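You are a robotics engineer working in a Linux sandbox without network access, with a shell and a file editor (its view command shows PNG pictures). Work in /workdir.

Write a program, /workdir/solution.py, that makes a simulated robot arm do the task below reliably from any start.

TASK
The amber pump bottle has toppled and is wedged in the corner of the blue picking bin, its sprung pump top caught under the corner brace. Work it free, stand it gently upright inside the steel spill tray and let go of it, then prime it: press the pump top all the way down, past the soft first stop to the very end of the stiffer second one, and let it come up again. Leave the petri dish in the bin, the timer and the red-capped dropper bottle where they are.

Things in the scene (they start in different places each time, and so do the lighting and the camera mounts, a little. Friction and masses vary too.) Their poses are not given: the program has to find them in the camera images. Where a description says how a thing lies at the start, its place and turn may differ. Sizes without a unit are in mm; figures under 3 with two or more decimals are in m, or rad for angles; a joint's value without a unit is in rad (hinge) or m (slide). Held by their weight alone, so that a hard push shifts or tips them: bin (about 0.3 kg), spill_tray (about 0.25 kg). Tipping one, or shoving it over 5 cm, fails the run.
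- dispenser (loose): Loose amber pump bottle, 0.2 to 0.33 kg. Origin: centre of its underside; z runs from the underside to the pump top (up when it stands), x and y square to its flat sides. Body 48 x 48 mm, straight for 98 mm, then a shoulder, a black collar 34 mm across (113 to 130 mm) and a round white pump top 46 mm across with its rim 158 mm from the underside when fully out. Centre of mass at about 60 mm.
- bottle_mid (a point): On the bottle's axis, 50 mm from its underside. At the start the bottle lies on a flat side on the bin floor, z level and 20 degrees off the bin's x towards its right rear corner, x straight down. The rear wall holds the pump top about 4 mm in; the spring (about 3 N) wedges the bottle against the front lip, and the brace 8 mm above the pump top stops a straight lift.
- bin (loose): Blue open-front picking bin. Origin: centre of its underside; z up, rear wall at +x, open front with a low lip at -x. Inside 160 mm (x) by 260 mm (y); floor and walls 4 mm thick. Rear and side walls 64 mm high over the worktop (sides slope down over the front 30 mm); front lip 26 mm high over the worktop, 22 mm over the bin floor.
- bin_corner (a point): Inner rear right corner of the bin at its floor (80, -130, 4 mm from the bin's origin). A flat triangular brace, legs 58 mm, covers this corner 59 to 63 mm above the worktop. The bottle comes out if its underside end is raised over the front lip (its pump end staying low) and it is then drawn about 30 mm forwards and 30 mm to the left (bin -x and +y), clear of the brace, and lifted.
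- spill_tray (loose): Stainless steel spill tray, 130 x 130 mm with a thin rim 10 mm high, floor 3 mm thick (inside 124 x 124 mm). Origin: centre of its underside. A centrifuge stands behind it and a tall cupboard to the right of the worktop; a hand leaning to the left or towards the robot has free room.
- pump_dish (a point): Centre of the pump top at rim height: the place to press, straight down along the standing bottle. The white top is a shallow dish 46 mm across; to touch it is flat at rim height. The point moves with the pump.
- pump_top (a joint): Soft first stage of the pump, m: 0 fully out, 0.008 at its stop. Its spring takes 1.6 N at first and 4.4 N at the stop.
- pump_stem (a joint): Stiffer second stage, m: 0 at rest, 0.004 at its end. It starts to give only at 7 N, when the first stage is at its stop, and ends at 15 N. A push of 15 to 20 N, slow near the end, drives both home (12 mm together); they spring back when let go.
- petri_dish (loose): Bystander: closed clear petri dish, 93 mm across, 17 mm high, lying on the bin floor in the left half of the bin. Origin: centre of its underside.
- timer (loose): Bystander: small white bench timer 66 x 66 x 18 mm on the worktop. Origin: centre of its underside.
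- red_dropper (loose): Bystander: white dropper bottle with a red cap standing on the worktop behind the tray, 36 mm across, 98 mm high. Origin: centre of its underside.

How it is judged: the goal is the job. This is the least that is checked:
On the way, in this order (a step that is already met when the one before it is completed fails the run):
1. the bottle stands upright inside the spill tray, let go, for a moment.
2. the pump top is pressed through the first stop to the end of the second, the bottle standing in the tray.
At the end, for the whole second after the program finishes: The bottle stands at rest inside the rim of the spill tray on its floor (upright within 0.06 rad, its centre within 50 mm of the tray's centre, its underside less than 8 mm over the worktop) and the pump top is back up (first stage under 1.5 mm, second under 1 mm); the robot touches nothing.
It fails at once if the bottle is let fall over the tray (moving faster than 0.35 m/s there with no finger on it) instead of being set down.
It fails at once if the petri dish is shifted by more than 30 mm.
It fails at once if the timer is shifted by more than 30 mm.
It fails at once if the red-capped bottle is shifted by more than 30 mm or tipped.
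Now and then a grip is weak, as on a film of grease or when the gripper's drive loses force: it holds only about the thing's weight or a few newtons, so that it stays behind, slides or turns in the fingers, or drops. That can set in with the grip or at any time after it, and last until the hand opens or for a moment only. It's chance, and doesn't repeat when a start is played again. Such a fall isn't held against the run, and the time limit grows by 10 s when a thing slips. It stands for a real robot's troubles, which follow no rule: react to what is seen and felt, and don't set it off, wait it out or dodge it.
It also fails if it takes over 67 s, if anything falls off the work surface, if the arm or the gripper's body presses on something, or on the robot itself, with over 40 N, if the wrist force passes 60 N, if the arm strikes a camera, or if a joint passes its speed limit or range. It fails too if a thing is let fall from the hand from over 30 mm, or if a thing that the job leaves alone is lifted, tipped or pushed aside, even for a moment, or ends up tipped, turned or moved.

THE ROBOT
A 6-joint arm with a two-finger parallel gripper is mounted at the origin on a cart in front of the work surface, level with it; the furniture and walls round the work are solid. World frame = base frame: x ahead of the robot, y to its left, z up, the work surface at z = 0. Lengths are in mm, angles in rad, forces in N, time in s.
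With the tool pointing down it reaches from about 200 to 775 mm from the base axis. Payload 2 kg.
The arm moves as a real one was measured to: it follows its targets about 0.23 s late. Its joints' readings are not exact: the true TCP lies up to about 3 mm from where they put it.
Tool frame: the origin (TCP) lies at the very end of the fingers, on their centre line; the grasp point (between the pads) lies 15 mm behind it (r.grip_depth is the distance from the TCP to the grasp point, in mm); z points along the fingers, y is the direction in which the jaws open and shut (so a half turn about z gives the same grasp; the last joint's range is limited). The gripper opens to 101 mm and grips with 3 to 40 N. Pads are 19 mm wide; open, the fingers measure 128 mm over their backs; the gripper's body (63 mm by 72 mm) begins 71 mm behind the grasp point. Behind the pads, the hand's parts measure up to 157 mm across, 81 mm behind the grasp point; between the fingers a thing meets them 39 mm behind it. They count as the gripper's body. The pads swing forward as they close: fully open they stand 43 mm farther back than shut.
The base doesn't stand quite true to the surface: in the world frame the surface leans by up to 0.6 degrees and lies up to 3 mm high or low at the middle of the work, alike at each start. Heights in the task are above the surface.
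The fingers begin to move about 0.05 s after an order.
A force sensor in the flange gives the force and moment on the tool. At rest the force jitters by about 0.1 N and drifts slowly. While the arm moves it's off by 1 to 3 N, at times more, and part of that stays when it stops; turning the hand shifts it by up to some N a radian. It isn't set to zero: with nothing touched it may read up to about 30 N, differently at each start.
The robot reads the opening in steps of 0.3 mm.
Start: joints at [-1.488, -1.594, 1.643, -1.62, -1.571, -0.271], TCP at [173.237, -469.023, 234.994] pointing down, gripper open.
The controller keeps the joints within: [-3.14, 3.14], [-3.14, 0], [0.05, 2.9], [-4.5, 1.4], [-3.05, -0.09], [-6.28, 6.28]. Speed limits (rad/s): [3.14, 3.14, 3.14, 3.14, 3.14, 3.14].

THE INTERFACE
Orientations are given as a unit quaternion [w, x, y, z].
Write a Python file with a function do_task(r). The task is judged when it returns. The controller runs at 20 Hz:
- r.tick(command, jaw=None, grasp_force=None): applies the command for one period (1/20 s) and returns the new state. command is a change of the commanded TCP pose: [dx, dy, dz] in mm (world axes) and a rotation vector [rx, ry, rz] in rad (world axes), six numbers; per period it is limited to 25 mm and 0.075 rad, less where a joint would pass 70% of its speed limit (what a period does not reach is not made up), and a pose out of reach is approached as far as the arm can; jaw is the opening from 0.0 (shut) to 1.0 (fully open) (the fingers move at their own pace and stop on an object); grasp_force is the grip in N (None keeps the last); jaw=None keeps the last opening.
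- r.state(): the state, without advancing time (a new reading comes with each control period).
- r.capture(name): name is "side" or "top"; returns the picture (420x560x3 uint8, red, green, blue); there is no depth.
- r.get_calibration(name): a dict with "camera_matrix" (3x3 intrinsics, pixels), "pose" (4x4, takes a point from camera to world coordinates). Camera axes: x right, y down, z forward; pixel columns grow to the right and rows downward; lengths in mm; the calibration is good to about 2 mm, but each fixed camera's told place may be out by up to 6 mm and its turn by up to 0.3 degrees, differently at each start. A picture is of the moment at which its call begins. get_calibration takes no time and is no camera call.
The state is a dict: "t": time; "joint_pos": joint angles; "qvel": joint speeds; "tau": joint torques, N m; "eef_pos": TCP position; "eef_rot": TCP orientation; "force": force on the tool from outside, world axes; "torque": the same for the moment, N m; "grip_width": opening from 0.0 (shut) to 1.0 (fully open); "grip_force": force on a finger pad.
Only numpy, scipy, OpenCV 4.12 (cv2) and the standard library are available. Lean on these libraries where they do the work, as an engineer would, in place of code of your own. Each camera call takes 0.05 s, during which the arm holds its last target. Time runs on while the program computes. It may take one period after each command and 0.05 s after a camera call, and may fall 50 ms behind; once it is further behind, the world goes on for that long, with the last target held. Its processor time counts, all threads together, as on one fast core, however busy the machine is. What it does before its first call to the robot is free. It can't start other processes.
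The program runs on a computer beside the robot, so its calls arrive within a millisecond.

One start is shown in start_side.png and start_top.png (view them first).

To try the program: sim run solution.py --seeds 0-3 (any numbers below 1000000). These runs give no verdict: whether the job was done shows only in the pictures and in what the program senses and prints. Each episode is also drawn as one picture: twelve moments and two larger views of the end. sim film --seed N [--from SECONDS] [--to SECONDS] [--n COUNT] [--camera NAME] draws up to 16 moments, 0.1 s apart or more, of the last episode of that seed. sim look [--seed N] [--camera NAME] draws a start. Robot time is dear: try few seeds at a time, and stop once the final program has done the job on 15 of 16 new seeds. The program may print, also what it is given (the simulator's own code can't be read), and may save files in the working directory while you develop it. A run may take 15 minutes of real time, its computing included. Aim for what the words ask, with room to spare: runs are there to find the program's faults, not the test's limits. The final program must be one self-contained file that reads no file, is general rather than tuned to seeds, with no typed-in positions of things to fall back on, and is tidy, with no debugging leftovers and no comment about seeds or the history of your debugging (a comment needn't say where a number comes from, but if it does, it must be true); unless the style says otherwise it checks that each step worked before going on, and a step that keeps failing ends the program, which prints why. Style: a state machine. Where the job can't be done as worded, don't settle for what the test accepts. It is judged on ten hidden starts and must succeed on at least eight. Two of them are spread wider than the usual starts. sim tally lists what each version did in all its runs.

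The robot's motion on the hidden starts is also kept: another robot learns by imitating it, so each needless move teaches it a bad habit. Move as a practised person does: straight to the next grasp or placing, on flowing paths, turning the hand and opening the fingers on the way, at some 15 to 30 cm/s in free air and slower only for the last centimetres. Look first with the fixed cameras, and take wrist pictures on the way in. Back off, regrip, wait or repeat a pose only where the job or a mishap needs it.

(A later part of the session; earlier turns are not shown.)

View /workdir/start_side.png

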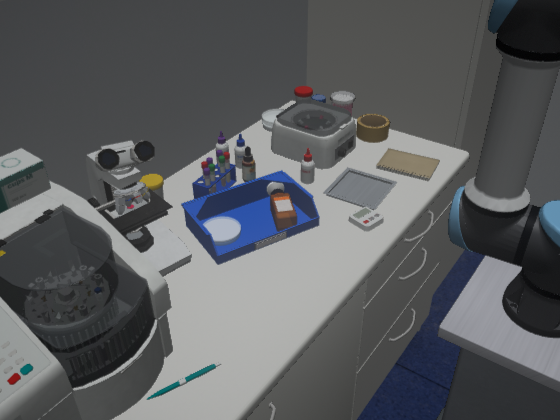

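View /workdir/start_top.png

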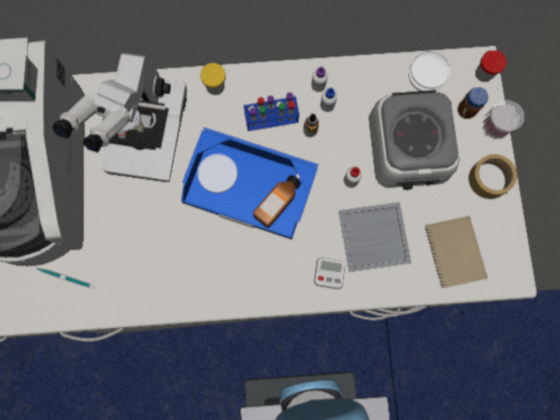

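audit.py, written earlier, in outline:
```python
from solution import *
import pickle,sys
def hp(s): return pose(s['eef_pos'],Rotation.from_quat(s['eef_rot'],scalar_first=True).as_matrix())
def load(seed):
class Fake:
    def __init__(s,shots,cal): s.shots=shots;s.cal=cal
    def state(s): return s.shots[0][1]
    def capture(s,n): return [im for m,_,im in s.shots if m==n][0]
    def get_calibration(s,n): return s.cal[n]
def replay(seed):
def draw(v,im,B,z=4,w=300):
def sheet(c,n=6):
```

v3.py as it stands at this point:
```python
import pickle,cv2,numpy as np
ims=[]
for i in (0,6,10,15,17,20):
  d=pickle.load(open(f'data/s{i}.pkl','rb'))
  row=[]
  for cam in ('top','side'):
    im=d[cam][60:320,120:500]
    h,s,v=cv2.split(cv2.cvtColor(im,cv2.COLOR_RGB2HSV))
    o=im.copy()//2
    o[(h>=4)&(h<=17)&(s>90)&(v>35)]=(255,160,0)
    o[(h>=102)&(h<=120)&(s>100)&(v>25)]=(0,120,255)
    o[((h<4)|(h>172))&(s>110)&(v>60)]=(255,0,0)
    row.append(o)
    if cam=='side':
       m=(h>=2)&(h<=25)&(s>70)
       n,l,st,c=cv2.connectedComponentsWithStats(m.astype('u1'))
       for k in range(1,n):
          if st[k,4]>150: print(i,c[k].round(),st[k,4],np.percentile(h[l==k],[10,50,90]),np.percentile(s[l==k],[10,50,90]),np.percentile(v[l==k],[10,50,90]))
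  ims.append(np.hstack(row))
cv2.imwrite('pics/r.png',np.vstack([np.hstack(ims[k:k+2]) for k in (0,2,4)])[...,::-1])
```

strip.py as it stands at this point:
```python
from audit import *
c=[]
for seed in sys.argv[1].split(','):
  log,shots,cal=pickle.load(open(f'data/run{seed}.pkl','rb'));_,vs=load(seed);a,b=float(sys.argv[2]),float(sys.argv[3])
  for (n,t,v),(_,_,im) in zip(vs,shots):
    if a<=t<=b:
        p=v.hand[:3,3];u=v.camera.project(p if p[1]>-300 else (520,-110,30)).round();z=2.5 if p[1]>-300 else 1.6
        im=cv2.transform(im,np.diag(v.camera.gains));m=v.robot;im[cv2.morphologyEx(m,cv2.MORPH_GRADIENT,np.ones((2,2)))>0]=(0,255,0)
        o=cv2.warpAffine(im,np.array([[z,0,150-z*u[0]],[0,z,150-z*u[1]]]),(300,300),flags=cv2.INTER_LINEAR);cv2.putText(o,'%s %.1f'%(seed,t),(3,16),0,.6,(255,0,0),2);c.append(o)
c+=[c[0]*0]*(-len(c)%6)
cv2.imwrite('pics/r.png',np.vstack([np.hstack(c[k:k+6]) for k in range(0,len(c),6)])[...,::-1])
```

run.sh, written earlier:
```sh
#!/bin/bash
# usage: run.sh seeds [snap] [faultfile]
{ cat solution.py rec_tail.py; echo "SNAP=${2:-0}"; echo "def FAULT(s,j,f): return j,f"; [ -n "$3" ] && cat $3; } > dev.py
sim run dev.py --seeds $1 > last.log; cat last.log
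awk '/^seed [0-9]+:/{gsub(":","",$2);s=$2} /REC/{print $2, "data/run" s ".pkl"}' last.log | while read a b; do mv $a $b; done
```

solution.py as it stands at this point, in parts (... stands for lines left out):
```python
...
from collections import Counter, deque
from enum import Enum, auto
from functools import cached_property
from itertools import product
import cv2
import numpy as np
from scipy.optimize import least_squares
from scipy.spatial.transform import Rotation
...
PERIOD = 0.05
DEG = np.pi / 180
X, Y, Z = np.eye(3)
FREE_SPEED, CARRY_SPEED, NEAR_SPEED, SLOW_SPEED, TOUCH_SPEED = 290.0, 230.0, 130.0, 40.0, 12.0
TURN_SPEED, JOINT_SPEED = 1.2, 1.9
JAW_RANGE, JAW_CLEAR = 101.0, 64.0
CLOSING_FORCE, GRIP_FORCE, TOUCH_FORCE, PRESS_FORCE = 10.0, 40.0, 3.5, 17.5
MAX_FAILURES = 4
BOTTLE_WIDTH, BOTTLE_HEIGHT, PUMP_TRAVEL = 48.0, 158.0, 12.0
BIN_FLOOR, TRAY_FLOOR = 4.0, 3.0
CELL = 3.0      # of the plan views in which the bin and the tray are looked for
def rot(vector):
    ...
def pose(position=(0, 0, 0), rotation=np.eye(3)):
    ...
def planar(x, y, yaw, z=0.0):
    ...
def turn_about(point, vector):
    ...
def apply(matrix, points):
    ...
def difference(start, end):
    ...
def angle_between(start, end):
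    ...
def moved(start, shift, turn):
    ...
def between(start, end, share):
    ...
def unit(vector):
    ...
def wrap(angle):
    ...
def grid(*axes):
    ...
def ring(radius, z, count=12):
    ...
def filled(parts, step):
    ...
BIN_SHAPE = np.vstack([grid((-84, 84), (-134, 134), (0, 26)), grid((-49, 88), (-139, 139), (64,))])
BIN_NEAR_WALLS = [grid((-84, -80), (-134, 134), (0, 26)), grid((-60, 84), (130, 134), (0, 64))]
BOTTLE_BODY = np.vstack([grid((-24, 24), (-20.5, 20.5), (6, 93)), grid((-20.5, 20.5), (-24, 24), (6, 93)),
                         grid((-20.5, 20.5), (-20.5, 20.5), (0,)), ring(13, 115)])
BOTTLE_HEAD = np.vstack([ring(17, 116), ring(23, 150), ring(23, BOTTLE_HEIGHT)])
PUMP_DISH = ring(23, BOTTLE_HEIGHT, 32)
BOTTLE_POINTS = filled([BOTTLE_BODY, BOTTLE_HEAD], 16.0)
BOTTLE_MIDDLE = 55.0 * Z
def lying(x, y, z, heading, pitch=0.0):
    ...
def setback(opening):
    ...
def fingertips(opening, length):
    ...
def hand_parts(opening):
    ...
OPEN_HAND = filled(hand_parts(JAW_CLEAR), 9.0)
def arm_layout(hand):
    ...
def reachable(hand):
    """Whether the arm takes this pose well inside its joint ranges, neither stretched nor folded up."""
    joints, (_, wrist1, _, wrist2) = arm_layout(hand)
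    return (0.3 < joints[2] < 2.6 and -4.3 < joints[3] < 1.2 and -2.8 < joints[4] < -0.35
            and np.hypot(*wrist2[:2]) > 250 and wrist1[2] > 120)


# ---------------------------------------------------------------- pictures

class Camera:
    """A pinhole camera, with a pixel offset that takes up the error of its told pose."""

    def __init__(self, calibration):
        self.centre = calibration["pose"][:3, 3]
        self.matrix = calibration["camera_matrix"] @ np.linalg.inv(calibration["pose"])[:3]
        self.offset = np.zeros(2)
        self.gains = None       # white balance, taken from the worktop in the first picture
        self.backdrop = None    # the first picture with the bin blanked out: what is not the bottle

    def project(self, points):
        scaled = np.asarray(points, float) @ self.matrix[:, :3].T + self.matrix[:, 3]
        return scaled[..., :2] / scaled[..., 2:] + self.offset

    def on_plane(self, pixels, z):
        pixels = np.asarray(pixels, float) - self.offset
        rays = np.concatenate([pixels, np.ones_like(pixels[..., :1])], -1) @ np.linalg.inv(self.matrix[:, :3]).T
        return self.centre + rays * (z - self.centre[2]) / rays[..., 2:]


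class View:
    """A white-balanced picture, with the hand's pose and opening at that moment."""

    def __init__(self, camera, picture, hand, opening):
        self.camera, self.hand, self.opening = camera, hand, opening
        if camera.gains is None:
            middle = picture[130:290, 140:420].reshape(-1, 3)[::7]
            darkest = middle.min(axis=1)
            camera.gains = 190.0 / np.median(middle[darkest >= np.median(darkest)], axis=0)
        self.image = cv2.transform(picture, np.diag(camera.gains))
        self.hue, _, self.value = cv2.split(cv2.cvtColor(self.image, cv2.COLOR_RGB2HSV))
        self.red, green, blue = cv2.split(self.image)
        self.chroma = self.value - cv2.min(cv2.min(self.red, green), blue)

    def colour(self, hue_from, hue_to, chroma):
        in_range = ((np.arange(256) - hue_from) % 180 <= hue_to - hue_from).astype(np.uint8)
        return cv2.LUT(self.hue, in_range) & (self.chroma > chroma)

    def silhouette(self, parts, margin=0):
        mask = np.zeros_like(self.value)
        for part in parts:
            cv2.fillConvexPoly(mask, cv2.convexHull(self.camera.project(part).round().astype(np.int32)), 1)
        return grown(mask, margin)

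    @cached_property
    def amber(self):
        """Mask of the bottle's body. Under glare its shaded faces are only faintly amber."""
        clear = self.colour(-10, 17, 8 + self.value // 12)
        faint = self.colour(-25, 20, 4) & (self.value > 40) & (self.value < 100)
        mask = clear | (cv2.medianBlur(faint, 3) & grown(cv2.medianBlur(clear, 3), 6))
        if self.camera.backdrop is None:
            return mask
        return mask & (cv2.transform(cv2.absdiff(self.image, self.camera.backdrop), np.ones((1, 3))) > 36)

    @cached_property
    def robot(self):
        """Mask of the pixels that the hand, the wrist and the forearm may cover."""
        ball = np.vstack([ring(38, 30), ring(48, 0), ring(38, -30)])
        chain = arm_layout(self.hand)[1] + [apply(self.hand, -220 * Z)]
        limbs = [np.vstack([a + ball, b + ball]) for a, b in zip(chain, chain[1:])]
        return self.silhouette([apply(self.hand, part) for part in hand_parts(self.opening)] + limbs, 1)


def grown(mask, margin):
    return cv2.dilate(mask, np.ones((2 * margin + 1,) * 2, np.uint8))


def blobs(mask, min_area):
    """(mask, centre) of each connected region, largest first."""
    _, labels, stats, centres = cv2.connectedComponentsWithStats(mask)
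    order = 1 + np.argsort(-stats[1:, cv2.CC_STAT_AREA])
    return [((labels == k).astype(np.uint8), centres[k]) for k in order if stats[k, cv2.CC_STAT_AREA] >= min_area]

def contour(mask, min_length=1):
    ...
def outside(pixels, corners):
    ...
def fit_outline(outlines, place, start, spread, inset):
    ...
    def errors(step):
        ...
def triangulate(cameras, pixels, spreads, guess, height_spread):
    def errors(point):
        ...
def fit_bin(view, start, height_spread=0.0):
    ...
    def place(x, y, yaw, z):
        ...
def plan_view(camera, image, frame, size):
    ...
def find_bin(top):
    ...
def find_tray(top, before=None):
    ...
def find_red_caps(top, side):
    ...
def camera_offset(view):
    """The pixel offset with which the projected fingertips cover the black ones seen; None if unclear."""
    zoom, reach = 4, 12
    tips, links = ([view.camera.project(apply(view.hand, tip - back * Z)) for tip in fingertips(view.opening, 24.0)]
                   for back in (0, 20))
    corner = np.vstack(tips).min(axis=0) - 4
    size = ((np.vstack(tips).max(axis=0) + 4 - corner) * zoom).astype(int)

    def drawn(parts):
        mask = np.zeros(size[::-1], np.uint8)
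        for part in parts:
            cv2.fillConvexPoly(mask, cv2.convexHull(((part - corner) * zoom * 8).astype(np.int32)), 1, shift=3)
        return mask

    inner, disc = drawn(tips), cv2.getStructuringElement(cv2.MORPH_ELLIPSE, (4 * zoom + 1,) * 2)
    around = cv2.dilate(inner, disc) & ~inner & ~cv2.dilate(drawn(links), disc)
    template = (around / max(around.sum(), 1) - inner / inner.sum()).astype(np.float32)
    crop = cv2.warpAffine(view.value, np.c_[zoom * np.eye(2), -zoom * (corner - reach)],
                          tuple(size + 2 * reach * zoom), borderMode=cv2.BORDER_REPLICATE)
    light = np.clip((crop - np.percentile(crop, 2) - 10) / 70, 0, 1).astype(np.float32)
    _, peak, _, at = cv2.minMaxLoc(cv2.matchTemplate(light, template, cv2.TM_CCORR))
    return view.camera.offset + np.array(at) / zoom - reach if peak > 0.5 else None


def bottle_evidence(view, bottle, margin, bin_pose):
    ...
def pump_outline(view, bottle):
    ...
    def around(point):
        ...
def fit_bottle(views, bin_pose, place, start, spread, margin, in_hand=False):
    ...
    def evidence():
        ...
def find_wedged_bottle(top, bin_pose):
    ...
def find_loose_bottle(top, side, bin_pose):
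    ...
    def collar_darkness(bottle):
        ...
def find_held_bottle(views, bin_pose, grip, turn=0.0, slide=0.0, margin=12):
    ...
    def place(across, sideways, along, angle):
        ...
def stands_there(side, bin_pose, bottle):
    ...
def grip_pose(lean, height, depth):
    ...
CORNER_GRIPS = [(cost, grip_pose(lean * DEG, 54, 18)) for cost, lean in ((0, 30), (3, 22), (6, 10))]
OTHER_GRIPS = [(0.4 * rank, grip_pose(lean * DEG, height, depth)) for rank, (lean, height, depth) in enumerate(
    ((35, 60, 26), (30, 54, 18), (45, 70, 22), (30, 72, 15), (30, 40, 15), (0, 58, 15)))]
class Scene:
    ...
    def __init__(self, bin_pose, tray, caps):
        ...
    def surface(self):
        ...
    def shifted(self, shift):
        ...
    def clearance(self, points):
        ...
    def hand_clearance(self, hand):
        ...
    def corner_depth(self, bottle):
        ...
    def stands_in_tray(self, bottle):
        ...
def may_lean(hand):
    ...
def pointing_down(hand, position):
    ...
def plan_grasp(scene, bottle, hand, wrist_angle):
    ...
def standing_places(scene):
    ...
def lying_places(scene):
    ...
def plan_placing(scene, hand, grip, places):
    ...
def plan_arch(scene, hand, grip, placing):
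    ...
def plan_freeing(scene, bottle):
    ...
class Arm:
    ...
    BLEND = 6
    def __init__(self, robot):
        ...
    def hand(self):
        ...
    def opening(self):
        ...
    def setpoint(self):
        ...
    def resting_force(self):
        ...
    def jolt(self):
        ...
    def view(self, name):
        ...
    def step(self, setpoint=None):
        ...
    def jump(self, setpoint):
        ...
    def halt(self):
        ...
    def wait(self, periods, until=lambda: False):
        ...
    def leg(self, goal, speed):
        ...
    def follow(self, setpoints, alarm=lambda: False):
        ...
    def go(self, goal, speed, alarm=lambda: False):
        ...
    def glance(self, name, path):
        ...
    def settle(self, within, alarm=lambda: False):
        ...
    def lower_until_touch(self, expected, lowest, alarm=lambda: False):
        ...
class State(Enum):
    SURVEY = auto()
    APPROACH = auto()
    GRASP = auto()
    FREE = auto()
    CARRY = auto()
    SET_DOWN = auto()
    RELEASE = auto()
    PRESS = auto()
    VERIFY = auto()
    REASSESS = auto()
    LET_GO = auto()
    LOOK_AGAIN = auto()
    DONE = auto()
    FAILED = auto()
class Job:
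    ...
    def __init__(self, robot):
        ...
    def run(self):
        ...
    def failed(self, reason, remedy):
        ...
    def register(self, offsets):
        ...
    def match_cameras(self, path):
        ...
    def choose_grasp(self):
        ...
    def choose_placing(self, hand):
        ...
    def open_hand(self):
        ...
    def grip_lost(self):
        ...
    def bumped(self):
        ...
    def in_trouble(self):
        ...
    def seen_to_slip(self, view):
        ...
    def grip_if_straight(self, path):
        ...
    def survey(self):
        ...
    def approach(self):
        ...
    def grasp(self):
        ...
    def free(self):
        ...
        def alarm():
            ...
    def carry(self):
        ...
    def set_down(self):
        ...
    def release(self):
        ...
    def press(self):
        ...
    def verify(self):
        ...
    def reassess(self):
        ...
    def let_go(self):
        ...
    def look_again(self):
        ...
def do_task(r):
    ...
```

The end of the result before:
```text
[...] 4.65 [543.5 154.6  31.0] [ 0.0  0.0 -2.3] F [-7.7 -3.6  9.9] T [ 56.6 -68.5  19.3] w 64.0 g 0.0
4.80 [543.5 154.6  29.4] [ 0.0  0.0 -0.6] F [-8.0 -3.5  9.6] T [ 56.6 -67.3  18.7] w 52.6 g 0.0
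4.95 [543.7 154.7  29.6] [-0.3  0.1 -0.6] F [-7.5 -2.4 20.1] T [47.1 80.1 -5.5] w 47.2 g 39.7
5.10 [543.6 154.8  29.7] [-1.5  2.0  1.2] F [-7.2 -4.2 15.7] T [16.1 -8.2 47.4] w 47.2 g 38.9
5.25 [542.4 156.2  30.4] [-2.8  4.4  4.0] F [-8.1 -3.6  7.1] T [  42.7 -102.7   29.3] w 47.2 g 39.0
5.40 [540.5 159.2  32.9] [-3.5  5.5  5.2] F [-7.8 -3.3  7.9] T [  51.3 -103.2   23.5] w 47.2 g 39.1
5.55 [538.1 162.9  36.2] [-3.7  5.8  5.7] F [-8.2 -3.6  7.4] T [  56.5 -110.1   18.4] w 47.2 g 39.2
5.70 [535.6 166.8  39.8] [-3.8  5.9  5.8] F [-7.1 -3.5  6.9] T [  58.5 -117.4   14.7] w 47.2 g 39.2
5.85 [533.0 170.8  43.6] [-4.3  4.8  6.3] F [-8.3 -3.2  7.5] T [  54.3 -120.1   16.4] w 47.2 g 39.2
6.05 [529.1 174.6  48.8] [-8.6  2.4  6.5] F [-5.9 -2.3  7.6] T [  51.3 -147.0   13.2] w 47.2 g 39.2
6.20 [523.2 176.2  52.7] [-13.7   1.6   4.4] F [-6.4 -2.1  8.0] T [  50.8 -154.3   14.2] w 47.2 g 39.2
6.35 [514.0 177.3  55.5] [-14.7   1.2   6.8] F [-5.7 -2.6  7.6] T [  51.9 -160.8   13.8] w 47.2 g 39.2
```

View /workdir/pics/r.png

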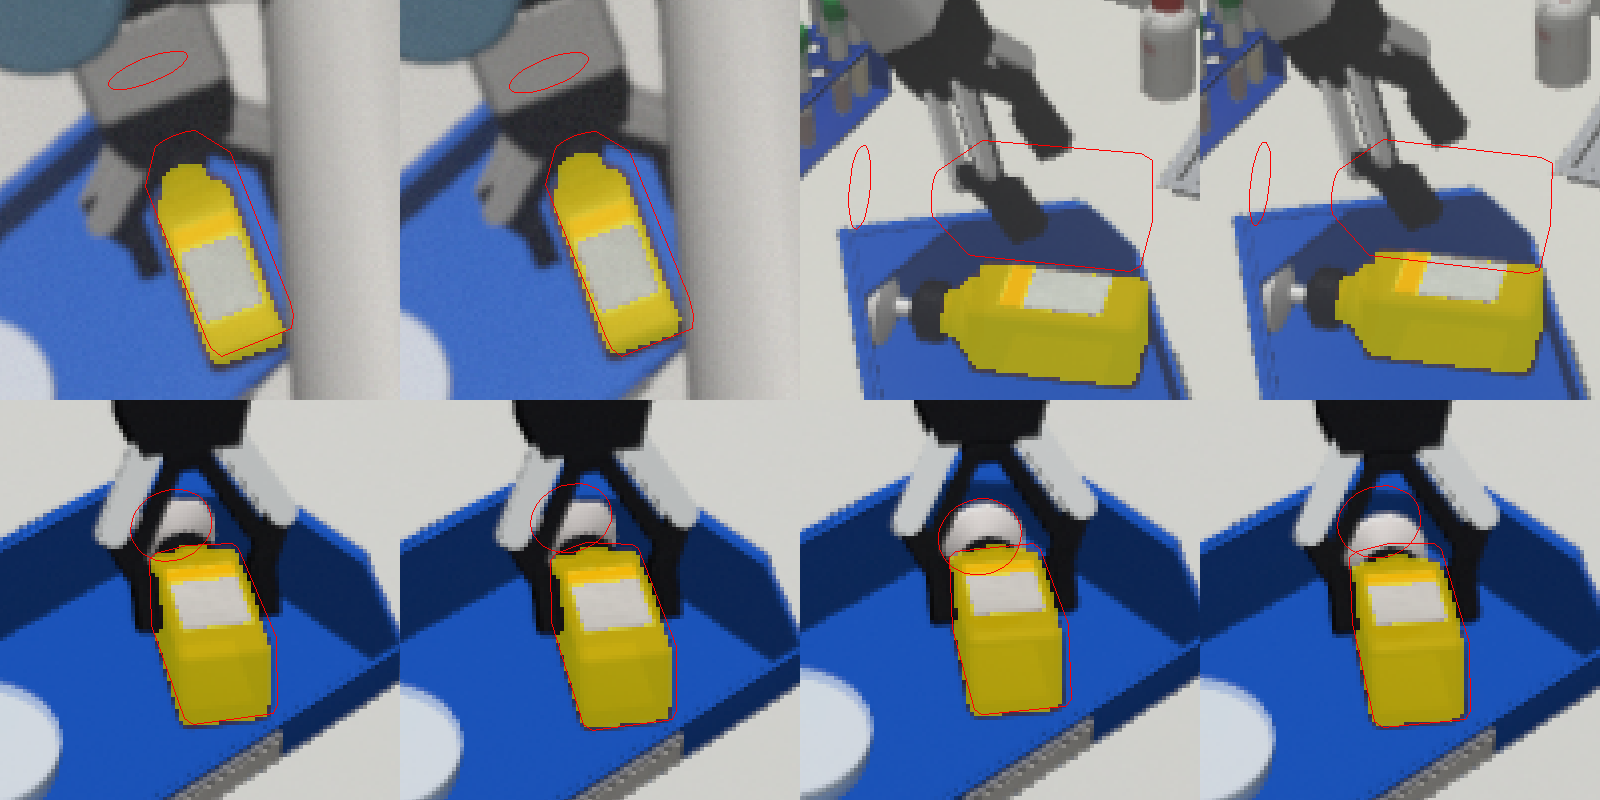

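```bash
cd /workdir; cp solution.py v3.py; python3 - <<'E'
s=open('solution.py').read()
def rep(a,b):
    global s
    assert s.count(a)==1,(a,s.count(a)); s=s.replace(a,b)
a=s.index('    @cached_property\n    def robot');b=s.index('def grown(')
s=s[:a]+'''    @cached_property
    def limbs(self):
        """Mask of the pixels that the forearm and the wrist may cover."""
        ball = np.vstack([ring(38, 30), ring(48, 0), ring(38, -30)])
        chain = arm_layout(self.hand)[1] + [apply(self.hand, -220 * Z)]
        return self.silhouette([np.vstack([a + ball, b + ball]) for a, b in zip(chain, chain[1:])], 1)

    @cached_property
    def robot(self):
        """The same with the hand."""
        return self.limbs | self.silhouette([apply(self.hand, part) for part in hand_parts(self.opening)], 1)


'''+s[b:]
rep('''    template = (around / max(around.sum(), 1) - inner / inner.sum()).astype(np.float32)
''','''    in_sight = cv2.warpAffine(view.limbs, np.c_[zoom * np.eye(2), -zoom * corner], tuple(size)) == 0
    if (inner & in_sight).sum() < 0.35 * inner.sum():
        return None
    inner, around = inner & in_sight, around & in_sight
    template = (around / max(around.sum(), 1) - inner / inner.sum()).astype(np.float32)
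''')
open('solution.py','w').write(s)
E
python3 - <<'E'
from audit import *
import v3,glob,cv2
orig=cv2.minMaxLoc;last=[0]
def mm(*a): r=orig(*a);last[0]=r[1];return r
cv2.minMaxLoc=mm
c=[]
for f in sorted(glob.glob('data/run*.pkl')):
    seed=f[8:-4];log,vs=load(seed)
    if seed=='8': continue
    o=[]
    for k in ((2,3,4,5) if seed=='306' else (2,3)):
        v=vs[k][2];a=camera_offset(v);pa=last[0];b=v3.camera_offset(v);o.append((None if a is None else a.tolist(),round(pa,2),'same' if a is not None and b is not None and abs(a-b).max()<.3 else b,round(last[0],2)))
    if seed=='306' or any(not isinstance(x[2],str) or x[1]<.65 for x in o): print(seed,o)
E
python3 strip.py 306 1 4.5
```

View /workdir/pics/r.png

```text
100 [([5.25, 0.5], 0.72, 'same', 0.72), ([-0.25, 0.75], 0.6, 'same', 0.6)]
103 [([-5.0, -1.25], 0.7, 'same', 0.7), (None, 0.42, None, 0.42)]
11 [([1.5, 3.0], 0.61, 'same', 0.61), ([-3.25, -3.0], 0.75, 'same', 0.75)]
200 [([2.75, 0.0], 0.61, 'same', 0.61), ([0.25, 1.75], 0.79, 'same', 0.79)]
208 [([-0.25, -0.5], 0.72, 'same', 0.72), ([-2.5, -0.5], 0.61, 'same', 0.61)]
306 [([-2.0, -1.5], 0.74, None, 0.49), ([1.25, -0.25], 0.84, 'same', 0.84), ([-2.0, -1.25], 0.76, 'same', 0.53), ([1.75, 0.0], 0.73, 'same', 0.73)]
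307 [([-4.0, -1.75], 0.82, 'same', 0.82), ([-1.75, 1.5], 0.59, 'same', 0.59)]
```

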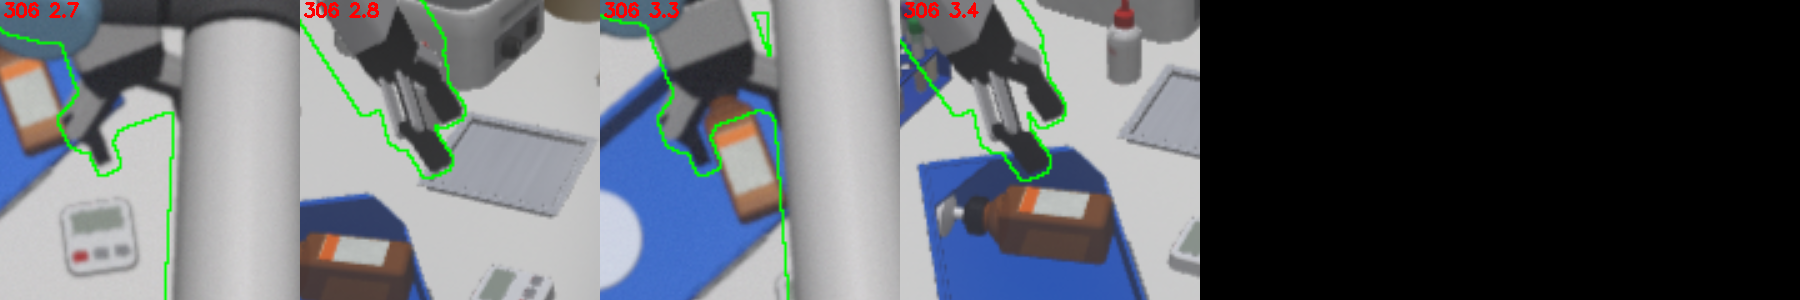

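```bash
cd /workdir && cat run.sh && cat check.py && ./run.sh 400-403 | grep -v -e REC -e drawn -e printed; python3 check.py 400 401 402 403
```

```bash
cd /workdir && cat solution.py | sed -n 1,420p
```

```text
#!/bin/bash
# usage: run.sh seeds [snap] [faultfile]
{ cat solution.py rec_tail.py; echo "SNAP=${2:-0}"; echo "def FAULT(s,j,f): return j,f"; [ -n "$3" ] && cat $3; } > dev.py
sim run dev.py --seeds $1 > last.log; cat last.log
awk '/^seed [0-9]+:/{gsub(":","",$2);s=$2} /REC/{print $2, "data/run" s ".pkl"}' last.log | while read a b; do mv $a $b; done
from audit import *
c=[]
for seed in sys.argv[1:]:
    log,shots,cal=pickle.load(open(f'data/run{seed}.pkl','rb'));j,V=replay(seed);S=[s for _,s in log]
    t0,s0,t1,s1=V[0][2],V[1][2],V[-2][2],V[-1][2]
    b1=fit_bin(t1,j.scene.bin);D=np.linalg.inv(j.scene.bin)@b1
    z=np.array([s['eef_pos'][2] for s in S]);F=np.array([s['force'][2] for s in S]);w=np.array([s['grip_width'] for s in S])*101
    k=len(z)-40+z[-40:].argmin();pre=[i for i in range(k-45,k) if z[i]>z[k]+14 and w[i]<20];f0=F[pre].mean();touch=max(i for i in range(k) if F[i]-f0<1.2)
    B,o=fit_bottle([s1],b1,lambda x,y:pose((x,y,0))@planar(*S[k]['eef_pos'][:2],0.6,j.scene.surface+1.5),(0,0),(10,10),12)
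    B,o=max([fit_bottle([s1,t1],b1,planar,(*S[k]['eef_pos'][:2],a,j.scene.surface+1.5),(10,10,.4,1),12) for a in(0,.5,1)],key=lambda f:f[1])
    held=[(V[i][2],V[i+1][2]) for i in range(6,len(V)-3) if V[i][0]=='top'];g,ov=find_held_bottle(held[0],j.scene.bin,j.grip)
    print(seed,'surf %.1f'%j.scene.surface,'bin',D[:2,3],'dish',dish(t1,b1)-dish(t0,j.scene.bin),'| bottle-tray',B[:2,3]-j.scene.tray[:2,3],'ov %.2f'%o,'press off',B[:2,3]-S[k]['eef_pos'][:2],'peak %.1f travel %.1f zend %.1f'%(F[k-8:k+6].max()-f0,z[touch]-z[k],z[k]),'| slip',[round(float(np.linalg.norm(np.subtract(*[v.camera.project(apply(v.hand@np.linalg.inv(e),[0*Z,90*Z])) for e in(j.grip,find_held_bottle([v],j.scene.bin,j.grip)[0])]),axis=1).max()),1) for _,_,v,_ in V[4:6]],'held %.2f %.0f %.1f'%(ov,np.linalg.norm(g[:3,3]-j.grip[:3,3]),angle_between(g,j.grip)/DEG))
    for x in(V[1],V[-1]):
        im=cv2.resize(x[3][85:305,150:450],None,fx=1.4,fy=1.4);cv2.putText(im,seed,(3,18),0,.6,(255,0,0),2);c.append(im)
sheet(c,4)
seed 400: ran (15.03 s, 0.08 s of it while the program computed)
  peaks (forces smoothed over 0.04 s; joint_speed as a share of its limit): {'wrist_N': 20.73, 'joint_speed': 0.62}
    The bottle stands in the tray, primed.
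seed 401: ran (15.2 s, 0.1 s of it while the program computed)
  peaks (forces smoothed over 0.04 s; joint_speed as a share of its limit): {'wrist_N': 18.97, 'joint_speed': 0.62}
    The bottle stands in the tray, primed.
seed 402: ran (14.39 s, 0.09 s of it while the program computed)
  peaks (forces smoothed over 0.04 s; joint_speed as a share of its limit): {'wrist_N': 18.98, 'joint_speed': 0.62}
    The bottle stands in the tray, primed.
seed 403: ran (15.15 s, 0.1 s of it while the program computed)
  peaks (forces smoothed over 0.04 s; joint_speed as a share of its limit): {'wrist_N': 20.41, 'joint_speed': 0.62}
    The bottle stands in the tray, primed.
4 run
400 surf 0.5 bin [ 0.8 -0.6] dish [-0.  -0.5] | bottle-tray [-1.6  5.1] ov 0.94 press off [-1.8  5. ] peak 21.2 travel 11.8 zend 148.5 | slip [0.7, 0.5] held 0.90 3 0.1
401 surf 1.4 bin [ 1.2 -0.4] dish [ 0.3 -0.2] | bottle-tray [0.8 4.6] ov 0.91 press off [1.2 2.3] peak 18.7 travel 12.8 zend 148.4 | slip [1.9, 1.8] held 0.95 7 2.4
402 surf -1.7 bin [ 1.  -0.4] dish [-0.2 -0.7] | bottle-tray [-1.   0.1] ov 0.89 press off [-2.2  0.8] peak 19.2 travel 12.6 zend 148.7 | slip [0.5, 0.4] held 0.89 7 1.4
403 surf 0.3 bin [ 1.4 -0.6] dish [ 1.  -0.1] | bottle-tray [-1.7  7.2] ov 0.92 press off [-2.7  8.5] peak 20.2 travel 12.8 zend 148.4 | slip [0.8, 0.8] held 0.94 7 0.9
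```

```text
"""Free the pump bottle from the bin, stand it in the spill tray and prime it.

The job is a state machine (class Job). When all goes well it runs through
SURVEY, APPROACH, GRASP, FREE, CARRY, SET_DOWN, RELEASE, PRESS and VERIFY;
REASSESS, LET_GO and LOOK_AGAIN deal with slips, drops and bumps.

Lengths are in mm, angles in rad and forces in N. Poses are 4x4 matrices.
"""
from collections import Counter, deque
from enum import Enum, auto
from functools import cached_property
from itertools import product

import cv2
import numpy as np
from scipy.optimize import least_squares
from scipy.spatial.transform import Rotation

cv2.setNumThreads(1)

PERIOD = 0.05
DEG = np.pi / 180
X, Y, Z = np.eye(3)

FREE_SPEED, CARRY_SPEED, NEAR_SPEED, SLOW_SPEED, TOUCH_SPEED = 290.0, 230.0, 130.0, 40.0, 12.0
TURN_SPEED, JOINT_SPEED = 1.2, 1.9
JAW_RANGE, JAW_CLEAR = 101.0, 64.0
CLOSING_FORCE, GRIP_FORCE, TOUCH_FORCE, PRESS_FORCE = 10.0, 40.0, 3.5, 17.5
MAX_FAILURES = 4

BOTTLE_WIDTH, BOTTLE_HEIGHT, PUMP_TRAVEL = 48.0, 158.0, 12.0
BIN_FLOOR, TRAY_FLOOR = 4.0, 3.0
CELL = 3.0      # of the plan views in which the bin and the tray are looked for


# ---------------------------------------------------------------- geometry

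def rot(vector):
    return cv2.Rodrigues(np.asarray(vector, float))[0]


def pose(position=(0, 0, 0), rotation=np.eye(3)):
    matrix = np.eye(4)
    matrix[:3, :3], matrix[:3, 3] = rotation, position
    return matrix


def planar(x, y, yaw, z=0.0):
    return pose((x, y, z), rot(Z * yaw))


def turn_about(point, vector):
    return pose(point, rot(vector)) @ pose(-np.asarray(point, float))


def apply(matrix, points):
    return np.asarray(points, float) @ matrix[:3, :3].T + matrix[:3, 3]


def difference(start, end):
    """Translation and rotation vector, in world axes, that take one pose to another."""
    return end[:3, 3] - start[:3, 3], Rotation.from_matrix(end[:3, :3] @ start[:3, :3].T).as_rotvec()


def angle_between(start, end):
    return np.arccos(np.clip((np.sum(start[:3, :3] * end[:3, :3]) - 1) / 2, -1, 1))


def moved(start, shift, turn):
    return pose(start[:3, 3] + shift, rot(turn) @ start[:3, :3])


def between(start, end, share):
    shift, turn = difference(start, end)
    return moved(start, shift * share, turn * share)


def unit(vector):
    return vector / (np.linalg.norm(vector) + 1e-9)


def wrap(angle):
    return (angle + np.pi) % (2 * np.pi) - np.pi


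def grid(*axes):
    return np.array(list(product(*axes)), float)


def ring(radius, z, count=12):
    angles = np.arange(count) * 2 * np.pi / count
    return np.c_[radius * np.cos(angles), radius * np.sin(angles), np.full(count, z)]


def filled(parts, step):
    """Points spread through convex parts, about `step` apart."""
    shares = np.linspace(0, 1, 7)[:, None, None, None]
    points = np.vstack([(shares * part[:, None] + (1 - shares) * part[None]).reshape(-1, 3) for part in parts])
    return points[np.unique(np.round(points / step), axis=0, return_index=True)[1]]


# ---------------------------------------------------------------- shapes of the things and of the robot

BIN_SHAPE = np.vstack([grid((-84, 84), (-134, 134), (0, 26)), grid((-49, 88), (-139, 139), (64,))])
BIN_NEAR_WALLS = [grid((-84, -80), (-134, 134), (0, 26)), grid((-60, 84), (130, 134), (0, 64))]
BOTTLE_BODY = np.vstack([grid((-24, 24), (-20.5, 20.5), (6, 93)), grid((-20.5, 20.5), (-24, 24), (6, 93)),
                         grid((-20.5, 20.5), (-20.5, 20.5), (0,)), ring(13, 115)])
BOTTLE_HEAD = np.vstack([ring(17, 116), ring(23, 150), ring(23, BOTTLE_HEIGHT)])
PUMP_DISH = ring(23, BOTTLE_HEIGHT, 32)
BOTTLE_POINTS = filled([BOTTLE_BODY, BOTTLE_HEAD], 16.0)
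BOTTLE_MIDDLE = 55.0 * Z


def lying(x, y, z, heading, pitch=0.0):
    """The bottle on a flat side with its middle at (x, y, z), its pump raised by the pitch."""
    return planar(x, y, heading, z) @ pose(rotation=rot(Y * (np.pi / 2 - pitch))) @ pose(-BOTTLE_MIDDLE)


def setback(opening):
    """How far behind the TCP the swinging fingers end at this opening."""
    return 55.0 * (0.998 - np.sqrt(1 - (0.058 + opening / 110.0) ** 2))


def fingertips(opening, length):
    end, half = -setback(opening), opening / 2
    return [grid((-9.5, 9.5), (side * half, side * (half + 13.5)), (end, end - length)) for side in (1, -1)]


def hand_parts(opening):
    """Convex parts of the hand in the tool frame: fingertips, finger links and body."""
    end, half = -setback(opening), opening / 2
    links = [np.vstack([grid((-13, 13), (side * half, side * (half + 20)), (end - 38,)),
                        grid((-13, 13), (side * (half + 28),), (end - 52,)),
                        grid((-13, 13), (0, side * 30), (-90,))]) for side in (1, -1)]
    return fingertips(opening, 38.0) + links + [grid((-32, 0, 32), (-36, 0, 36), (-86, -115, -150, -190))]


OPEN_HAND = filled(hand_parts(JAW_CLEAR), 9.0)


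def arm_layout(hand):
    """Joint angles of the elbow-up arm at a TCP pose, and the corners of its links from elbow to wrist."""
    axis = hand[:3, 2]
    wrist2 = hand[:3, 3] - 333.0 * axis
    base = np.arctan2(wrist2[1], wrist2[0]) - np.arcsin(133.3 / max(np.hypot(*wrist2[:2]), 134.0))
    out, left = np.array([np.cos(base), np.sin(base), 0]), np.array([-np.sin(base), np.cos(base), 0])
    link = unit(np.cross(axis, left))
    shoulder, wrist1 = 162.5 * Z, wrist2 - 99.7 * link - 133.3 * left
    ahead, up = wrist1 @ out, wrist1[2] - shoulder[2]
    bend = np.arccos(np.clip((ahead ** 2 + up ** 2 - 425.0 ** 2 - 392.2 ** 2) / (2 * 425.0 * 392.2), -1, 1))
    lift = -np.arctan2(up, ahead) - np.arctan2(392.2 * np.sin(bend), 425.0 + 392.2 * np.cos(bend))
    pitch = -np.arctan2(link[2], link @ out) - np.pi / 2 - lift - bend
    roll = -np.arctan2(hand[:3, 1] @ link, hand[:3, 0] @ link)
    elbow = shoulder + 425.0 * (out * np.cos(lift) - Z * np.sin(lift))
    joints = np.array([base, lift, bend, pitch, -np.arccos(axis @ left), roll])
    return joints, [elbow, wrist1, wrist1 + 133.3 * left, wrist2]


def reachable(hand):
    """Whether the arm takes this pose well inside its joint ranges, neither stretched nor folded up."""
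    joints, (_, wrist1, _, wrist2) = arm_layout(hand)
    return (0.3 < joints[2] < 2.6 and -4.3 < joints[3] < 1.2 and -2.8 < joints[4] < -0.35
            and np.hypot(*wrist2[:2]) > 250 and wrist1[2] > 120)


# ---------------------------------------------------------------- pictures

class Camera:
    """A pinhole camera, with a pixel offset that takes up the error of its told pose."""

    def __init__(self, calibration):
        self.centre = calibration["pose"][:3, 3]
        self.matrix = calibration["camera_matrix"] @ np.linalg.inv(calibration["pose"])[:3]
        self.offset = np.zeros(2)
        self.gains = None       # white balance, taken from the worktop in the first picture
        self.backdrop = None    # the first picture with the bin blanked out: what is not the bottle

    def project(self, points):
        scaled = np.asarray(points, float) @ self.matrix[:, :3].T + self.matrix[:, 3]
        return scaled[..., :2] / scaled[..., 2:] + self.offset

    def on_plane(self, pixels, z):
        pixels = np.asarray(pixels, float) - self.offset
        rays = np.concatenate([pixels, np.ones_like(pixels[..., :1])], -1) @ np.linalg.inv(self.matrix[:, :3]).T
        return self.centre + rays * (z - self.centre[2]) / rays[..., 2:]


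class View:
    """A white-balanced picture, with the hand's pose and opening at that moment."""

    def __init__(self, camera, picture, hand, opening):
        self.camera, self.hand, self.opening = camera, hand, opening
        if camera.gains is None:
            middle = picture[130:290, 140:420].reshape(-1, 3)[::7]
            darkest = middle.min(axis=1)
            camera.gains = 190.0 / np.median(middle[darkest >= np.median(darkest)], axis=0)
        self.image = cv2.transform(picture, np.diag(camera.gains))
        self.hue, _, self.value = cv2.split(cv2.cvtColor(self.image, cv2.COLOR_RGB2HSV))
        self.red, green, blue = cv2.split(self.image)
        self.chroma = self.value - cv2.min(cv2.min(self.red, green), blue)

    def colour(self, hue_from, hue_to, chroma):
        in_range = ((np.arange(256) - hue_from) % 180 <= hue_to - hue_from).astype(np.uint8)
        return cv2.LUT(self.hue, in_range) & (self.chroma > chroma)

    def silhouette(self, parts, margin=0):
        mask = np.zeros_like(self.value)
        for part in parts:
            cv2.fillConvexPoly(mask, cv2.convexHull(self.camera.project(part).round().astype(np.int32)), 1)
        return grown(mask, margin)

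    @cached_property
    def amber(self):
        """Mask of the bottle's body. Under glare its shaded faces are only faintly amber."""
        clear = self.colour(-10, 17, 8 + self.value // 12)
        faint = self.colour(-25, 20, 4) & (self.value > 40) & (self.value < 100)
        mask = clear | (cv2.medianBlur(faint, 3) & grown(cv2.medianBlur(clear, 3), 6))
        if self.camera.backdrop is None:
            return mask
        return mask & (cv2.transform(cv2.absdiff(self.image, self.camera.backdrop), np.ones((1, 3))) > 36)

    @cached_property
    def limbs(self):
        """Mask of the pixels that the forearm and the wrist may cover."""
        ball = np.vstack([ring(38, 30), ring(48, 0), ring(38, -30)])
        chain = arm_layout(self.hand)[1] + [apply(self.hand, -220 * Z)]
        return self.silhouette([np.vstack([a + ball, b + ball]) for a, b in zip(chain, chain[1:])], 1)

    @cached_property
    def robot(self):
        """The same with the hand."""
        return self.limbs | self.silhouette([apply(self.hand, part) for part in hand_parts(self.opening)], 1)


def grown(mask, margin):
    return cv2.dilate(mask, np.ones((2 * margin + 1,) * 2, np.uint8))


def blobs(mask, min_area):
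    """(mask, centre) of each connected region, largest first."""
    _, labels, stats, centres = cv2.connectedComponentsWithStats(mask)
    order = 1 + np.argsort(-stats[1:, cv2.CC_STAT_AREA])
    return [((labels == k).astype(np.uint8), centres[k]) for k in order if stats[k, cv2.CC_STAT_AREA] >= min_area]


def contour(mask, min_length=1):
    """The pixels along the outside of a mask's regions."""
    found = cv2.findContours(mask, cv2.RETR_EXTERNAL, cv2.CHAIN_APPROX_NONE)[0]
    return np.vstack([np.zeros((0, 2))] + [each[:, 0] for each in found if len(each) >= min_length])


def outside(pixels, corners):
    """Signed distance of pixels from the convex hull of the corners."""
    hull = corners[cv2.convexHull(corners.astype(np.float32), returnPoints=False)[:, 0]]
    edges = np.roll(hull, -1, axis=0) - hull
    normals = edges[:, ::-1] * (1, -1) / (np.hypot(*edges.T)[:, None] + 1e-9)
    return (pixels @ normals.T - (normals * hull).sum(axis=1)).max(axis=1)


def fit_outline(outlines, place, start, spread, inset):
    """Fit the parameters of place() so that the projected shapes run along the outlines.

    Each outline is (camera, frame in which place() is given, convex shape, pixels). Colour masks
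    end about `inset` pixels inside the true edge; how far exactly is fitted too.
    """
    start, spread, count = np.asarray(start, float), np.asarray(spread, float), len(start)

    def errors(step):
        placed = place(*start + step[:count] * spread)
        misfits = np.concatenate([outside(pixels, camera.project(apply(frame @ placed, shape))) + inset + 0.2 * extra
                                  for (camera, frame, shape, pixels), extra in zip(outlines, step[count:])])
        # A Cauchy loss for the pixels, some of which are strays, and a plain square for the priors.
        return np.r_[0.6 * np.sign(misfits) * np.sqrt(np.log1p(misfits ** 2)), step]

    fit = least_squares(errors, np.zeros(count + len(outlines)), ftol=1e-3, max_nfev=15)
    return start + fit.x[:count] * spread


def triangulate(cameras, pixels, spreads, guess, height_spread):
    def errors(point):
        seen = [(camera.project(point) - pixel) / spread for camera, pixel, spread in zip(cameras, pixels, spreads)]
        return np.r_[np.concatenate(seen), (point[2] - guess[2]) / height_spread]

    return least_squares(errors, guess, method="lm").x


# ---------------------------------------------------------------- finding the things

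def fit_bin(view, start, height_spread=0.0):
    """Refine the bin's pose in one view; None if its blue outline is not there."""
    def place(x, y, yaw, z):
        return start @ planar(x, y, yaw, z)

    edge, change = contour(view.colour(100, 124, 25), 30), np.zeros(4)
    for reach in (12.0, 5.0, 3.0):
        near = edge[np.abs(outside(edge, view.camera.project(apply(place(*change), BIN_SHAPE)))) < reach]
        if len(near) < 100:
            return None
        change = fit_outline([(view.camera, pose(), BIN_SHAPE, near)], place, change, (30, 30, 0.2, height_spread), 0.4)
    return place(*change)


def plan_view(camera, image, frame, size):
    """The image laid onto the frame's xy plane in square cells, and the matrix from cells to the world."""
    to_world = frame @ np.array([[CELL, 0, -CELL * size / 2], [0, CELL, -CELL * size / 2], [0, 0, 0], [0, 0, 1]])
    warp = np.c_[np.eye(3, 2), np.r_[camera.offset, 1]] @ camera.matrix @ to_world
    return cv2.warpPerspective(image, warp, (size, size), flags=cv2.INTER_LINEAR | cv2.WARP_INVERSE_MAP), to_world


def find_bin(top):
    """The bin's pose: the rectangle of its size that is bluest, open towards the robot. None if there is none."""
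    found = blobs(top.colour(100, 124, 60) & (top.value > 100), 2000)
    if not found:
        return None
    mask, pixel = found[0]
    cv2.drawContours(mask, cv2.findContours(mask, cv2.RETR_EXTERNAL, cv2.CHAIN_APPROX_SIMPLE)[0], -1, 1, cv2.FILLED)
    centre, footprint = top.camera.on_plane(pixel, 45.0), (round(176 / CELL), round(276 / CELL))
    best_share, best = 0.7, None
    for yaw in np.arange(-80, 81, 4) * DEG:
        plan, to_world = plan_view(top.camera, mask.astype(np.float32), planar(*centre[:2], yaw, 45.0), 170)
        _, share, _, cell = cv2.minMaxLoc(cv2.blur(plan, footprint, borderType=cv2.BORDER_CONSTANT))
        if share > best_share:
            best_share, best = share, planar(*(to_world @ (*cell, 1))[:2], yaw)
    return None if best is None else fit_bin(top, best)


def find_tray(top, before=None):
    """The tray's pose: a square that is darker than the worktop round it. None if there is none.

    It must be plain and grey, unless it is looked for near its pose before, when the bottle may be on it.
    """
    half = round(72 / CELL)     # with its flange the tray looks 144 mm wide
    size = 300 if before is None else 80
    centre = top.camera.on_plane(np.array(top.value.shape[::-1]) / 2, 0.0) if before is None else before[:3, 3]
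    layers = cv2.merge([top.red, np.minimum(top.chroma, 60)]).astype(np.float32)
    best_score, best = 10.0, None
    for yaw in np.arange(0, 90, 5) * DEG:
        plan, to_world = plan_view(top.camera, layers, planar(*centre[:2], yaw, 10.0), size)
        red, chroma = cv2.split(plan)
        sides = []
        for axis, sign in product((0, 1), (1, -1)):
            step = np.clip(np.roll(red, -sign, axis) - np.roll(red, sign, axis), -25, 25)
            along = cv2.blur(step, (2 * half - 5, 1) if axis == 0 else (1, 2 * half - 5))
            sides.append(np.maximum(np.roll(along, -sign * half, axis), 0))
        score = (np.sum(sides, axis=0) - np.max(sides, axis=0)) / 3
        if before is None:
            variance = cv2.blur(red * red, (34, 34)) - cv2.blur(red, (34, 34)) ** 2
            score -= np.maximum(np.sqrt(np.abs(variance)) - 6, 0) + np.maximum(cv2.blur(chroma, (34, 34)) - 28, 0)
        _, peak, _, (column, row) = cv2.minMaxLoc(score[half:-half, half:-half])
        spot = (to_world @ (column + half, row + half, 1))[:2]
        if peak > best_score and np.hypot(*spot) > 250:
            best_score, best = peak, planar(*spot, yaw)
    return best


def find_red_caps(top, side):
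    """Where red caps stand at about the dropper's height, confirmed by the side view."""
    red_in_side = grown(side.colour(-8, 3, 45), 7)
    caps = []
    for _, centre in blobs(top.colour(-8, 3, 50), 25):
        point = top.camera.on_plane(centre, 80.0)
        column, row = np.clip(side.camera.project(point), 0, np.array(red_in_side.shape[::-1]) - 1).astype(int)
        if red_in_side[row, column]:
            caps.append(point[:2])
    return caps


def camera_offset(view):
    """The pixel offset with which the projected fingertips cover the black ones seen; None if unclear."""
    zoom, reach = 4, 12
    tips, links = ([view.camera.project(apply(view.hand, tip - back * Z)) for tip in fingertips(view.opening, 24.0)]
                   for back in (0, 20))
    corner = np.vstack(tips).min(axis=0) - 4
    size = ((np.vstack(tips).max(axis=0) + 4 - corner) * zoom).astype(int)

    def drawn(parts):
        mask = np.zeros(size[::-1], np.uint8)
        for part in parts:
            cv2.fillConvexPoly(mask, cv2.convexHull(((part - corner) * zoom * 8).astype(np.int32)), 1, shift=3)
        return mask

    inner, disc = drawn(tips), cv2.getStructuringElement(cv2.MORPH_ELLIPSE, (4 * zoom + 1,) * 2)
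    around = cv2.dilate(inner, disc) & ~inner & ~cv2.dilate(drawn(links), disc)
    in_sight = cv2.warpAffine(view.limbs, np.c_[zoom * np.eye(2), -zoom * corner], tuple(size)) == 0
    if (inner & in_sight).sum() < 0.35 * inner.sum():
        return None
    inner, around = inner & in_sight, around & in_sight
    template = (around / max(around.sum(), 1) - inner / inner.sum()).astype(np.float32)
    crop = cv2.warpAffine(view.value, np.c_[zoom * np.eye(2), -zoom * (corner - reach)],
                          tuple(size + 2 * reach * zoom), borderMode=cv2.BORDER_REPLICATE)
    light = np.clip((crop - np.percentile(crop, 2) - 10) / 70, 0, 1).astype(np.float32)
    _, peak, _, at = cv2.minMaxLoc(cv2.matchTemplate(light, template, cv2.TM_CCORR))
    return view.camera.offset + np.array(at) / zoom - reach if peak > 0.5 else None


def bottle_evidence(view, bottle, margin, bin_pose):
    """What a view shows within `margin` pixels of a bottle pose.

    Returns the amber body's outline, and the areas that the amber and the predicted body have in
    common and together, all without the places where something may hide the body.
    """
    body = view.silhouette([apply(bottle, BOTTLE_BODY)])
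    covers = [apply(bottle, BOTTLE_HEAD)]
    middle = apply(bottle, BOTTLE_MIDDLE)
    sight = apply(np.linalg.inv(bin_pose), middle + np.outer(range(0, 200, 10), unit(view.camera.centre - middle)))
    over_bin = (np.abs(sight[:, :2]) < (88, 139)).all(axis=1)
    if over_bin[0]:
        covers += [apply(bin_pose, wall) for wall in BIN_NEAR_WALLS if sight[0, 2] < 55]
    elif (over_bin & (sight[:, 2] < 110)).any():
        covers.append(apply(bin_pose, BIN_SHAPE))
    hidden = view.robot | view.silhouette(covers, 1)
    edge = contour(view.amber & grown(body, margin), 16)
    seen = np.zeros_like(body)
    if len(edge):
        cv2.fillConvexPoly(seen, cv2.convexHull(edge.astype(np.int32)), 1)
        edge = edge[outside(edge, edge) > -1.0]
        edge = edge[hidden[tuple(edge.astype(int).T[::-1])] == 0]
    seen = grown(seen, 1)
    return edge, cv2.countNonZero(seen & body & ~hidden), cv2.countNonZero((seen | body) & ~hidden)
```

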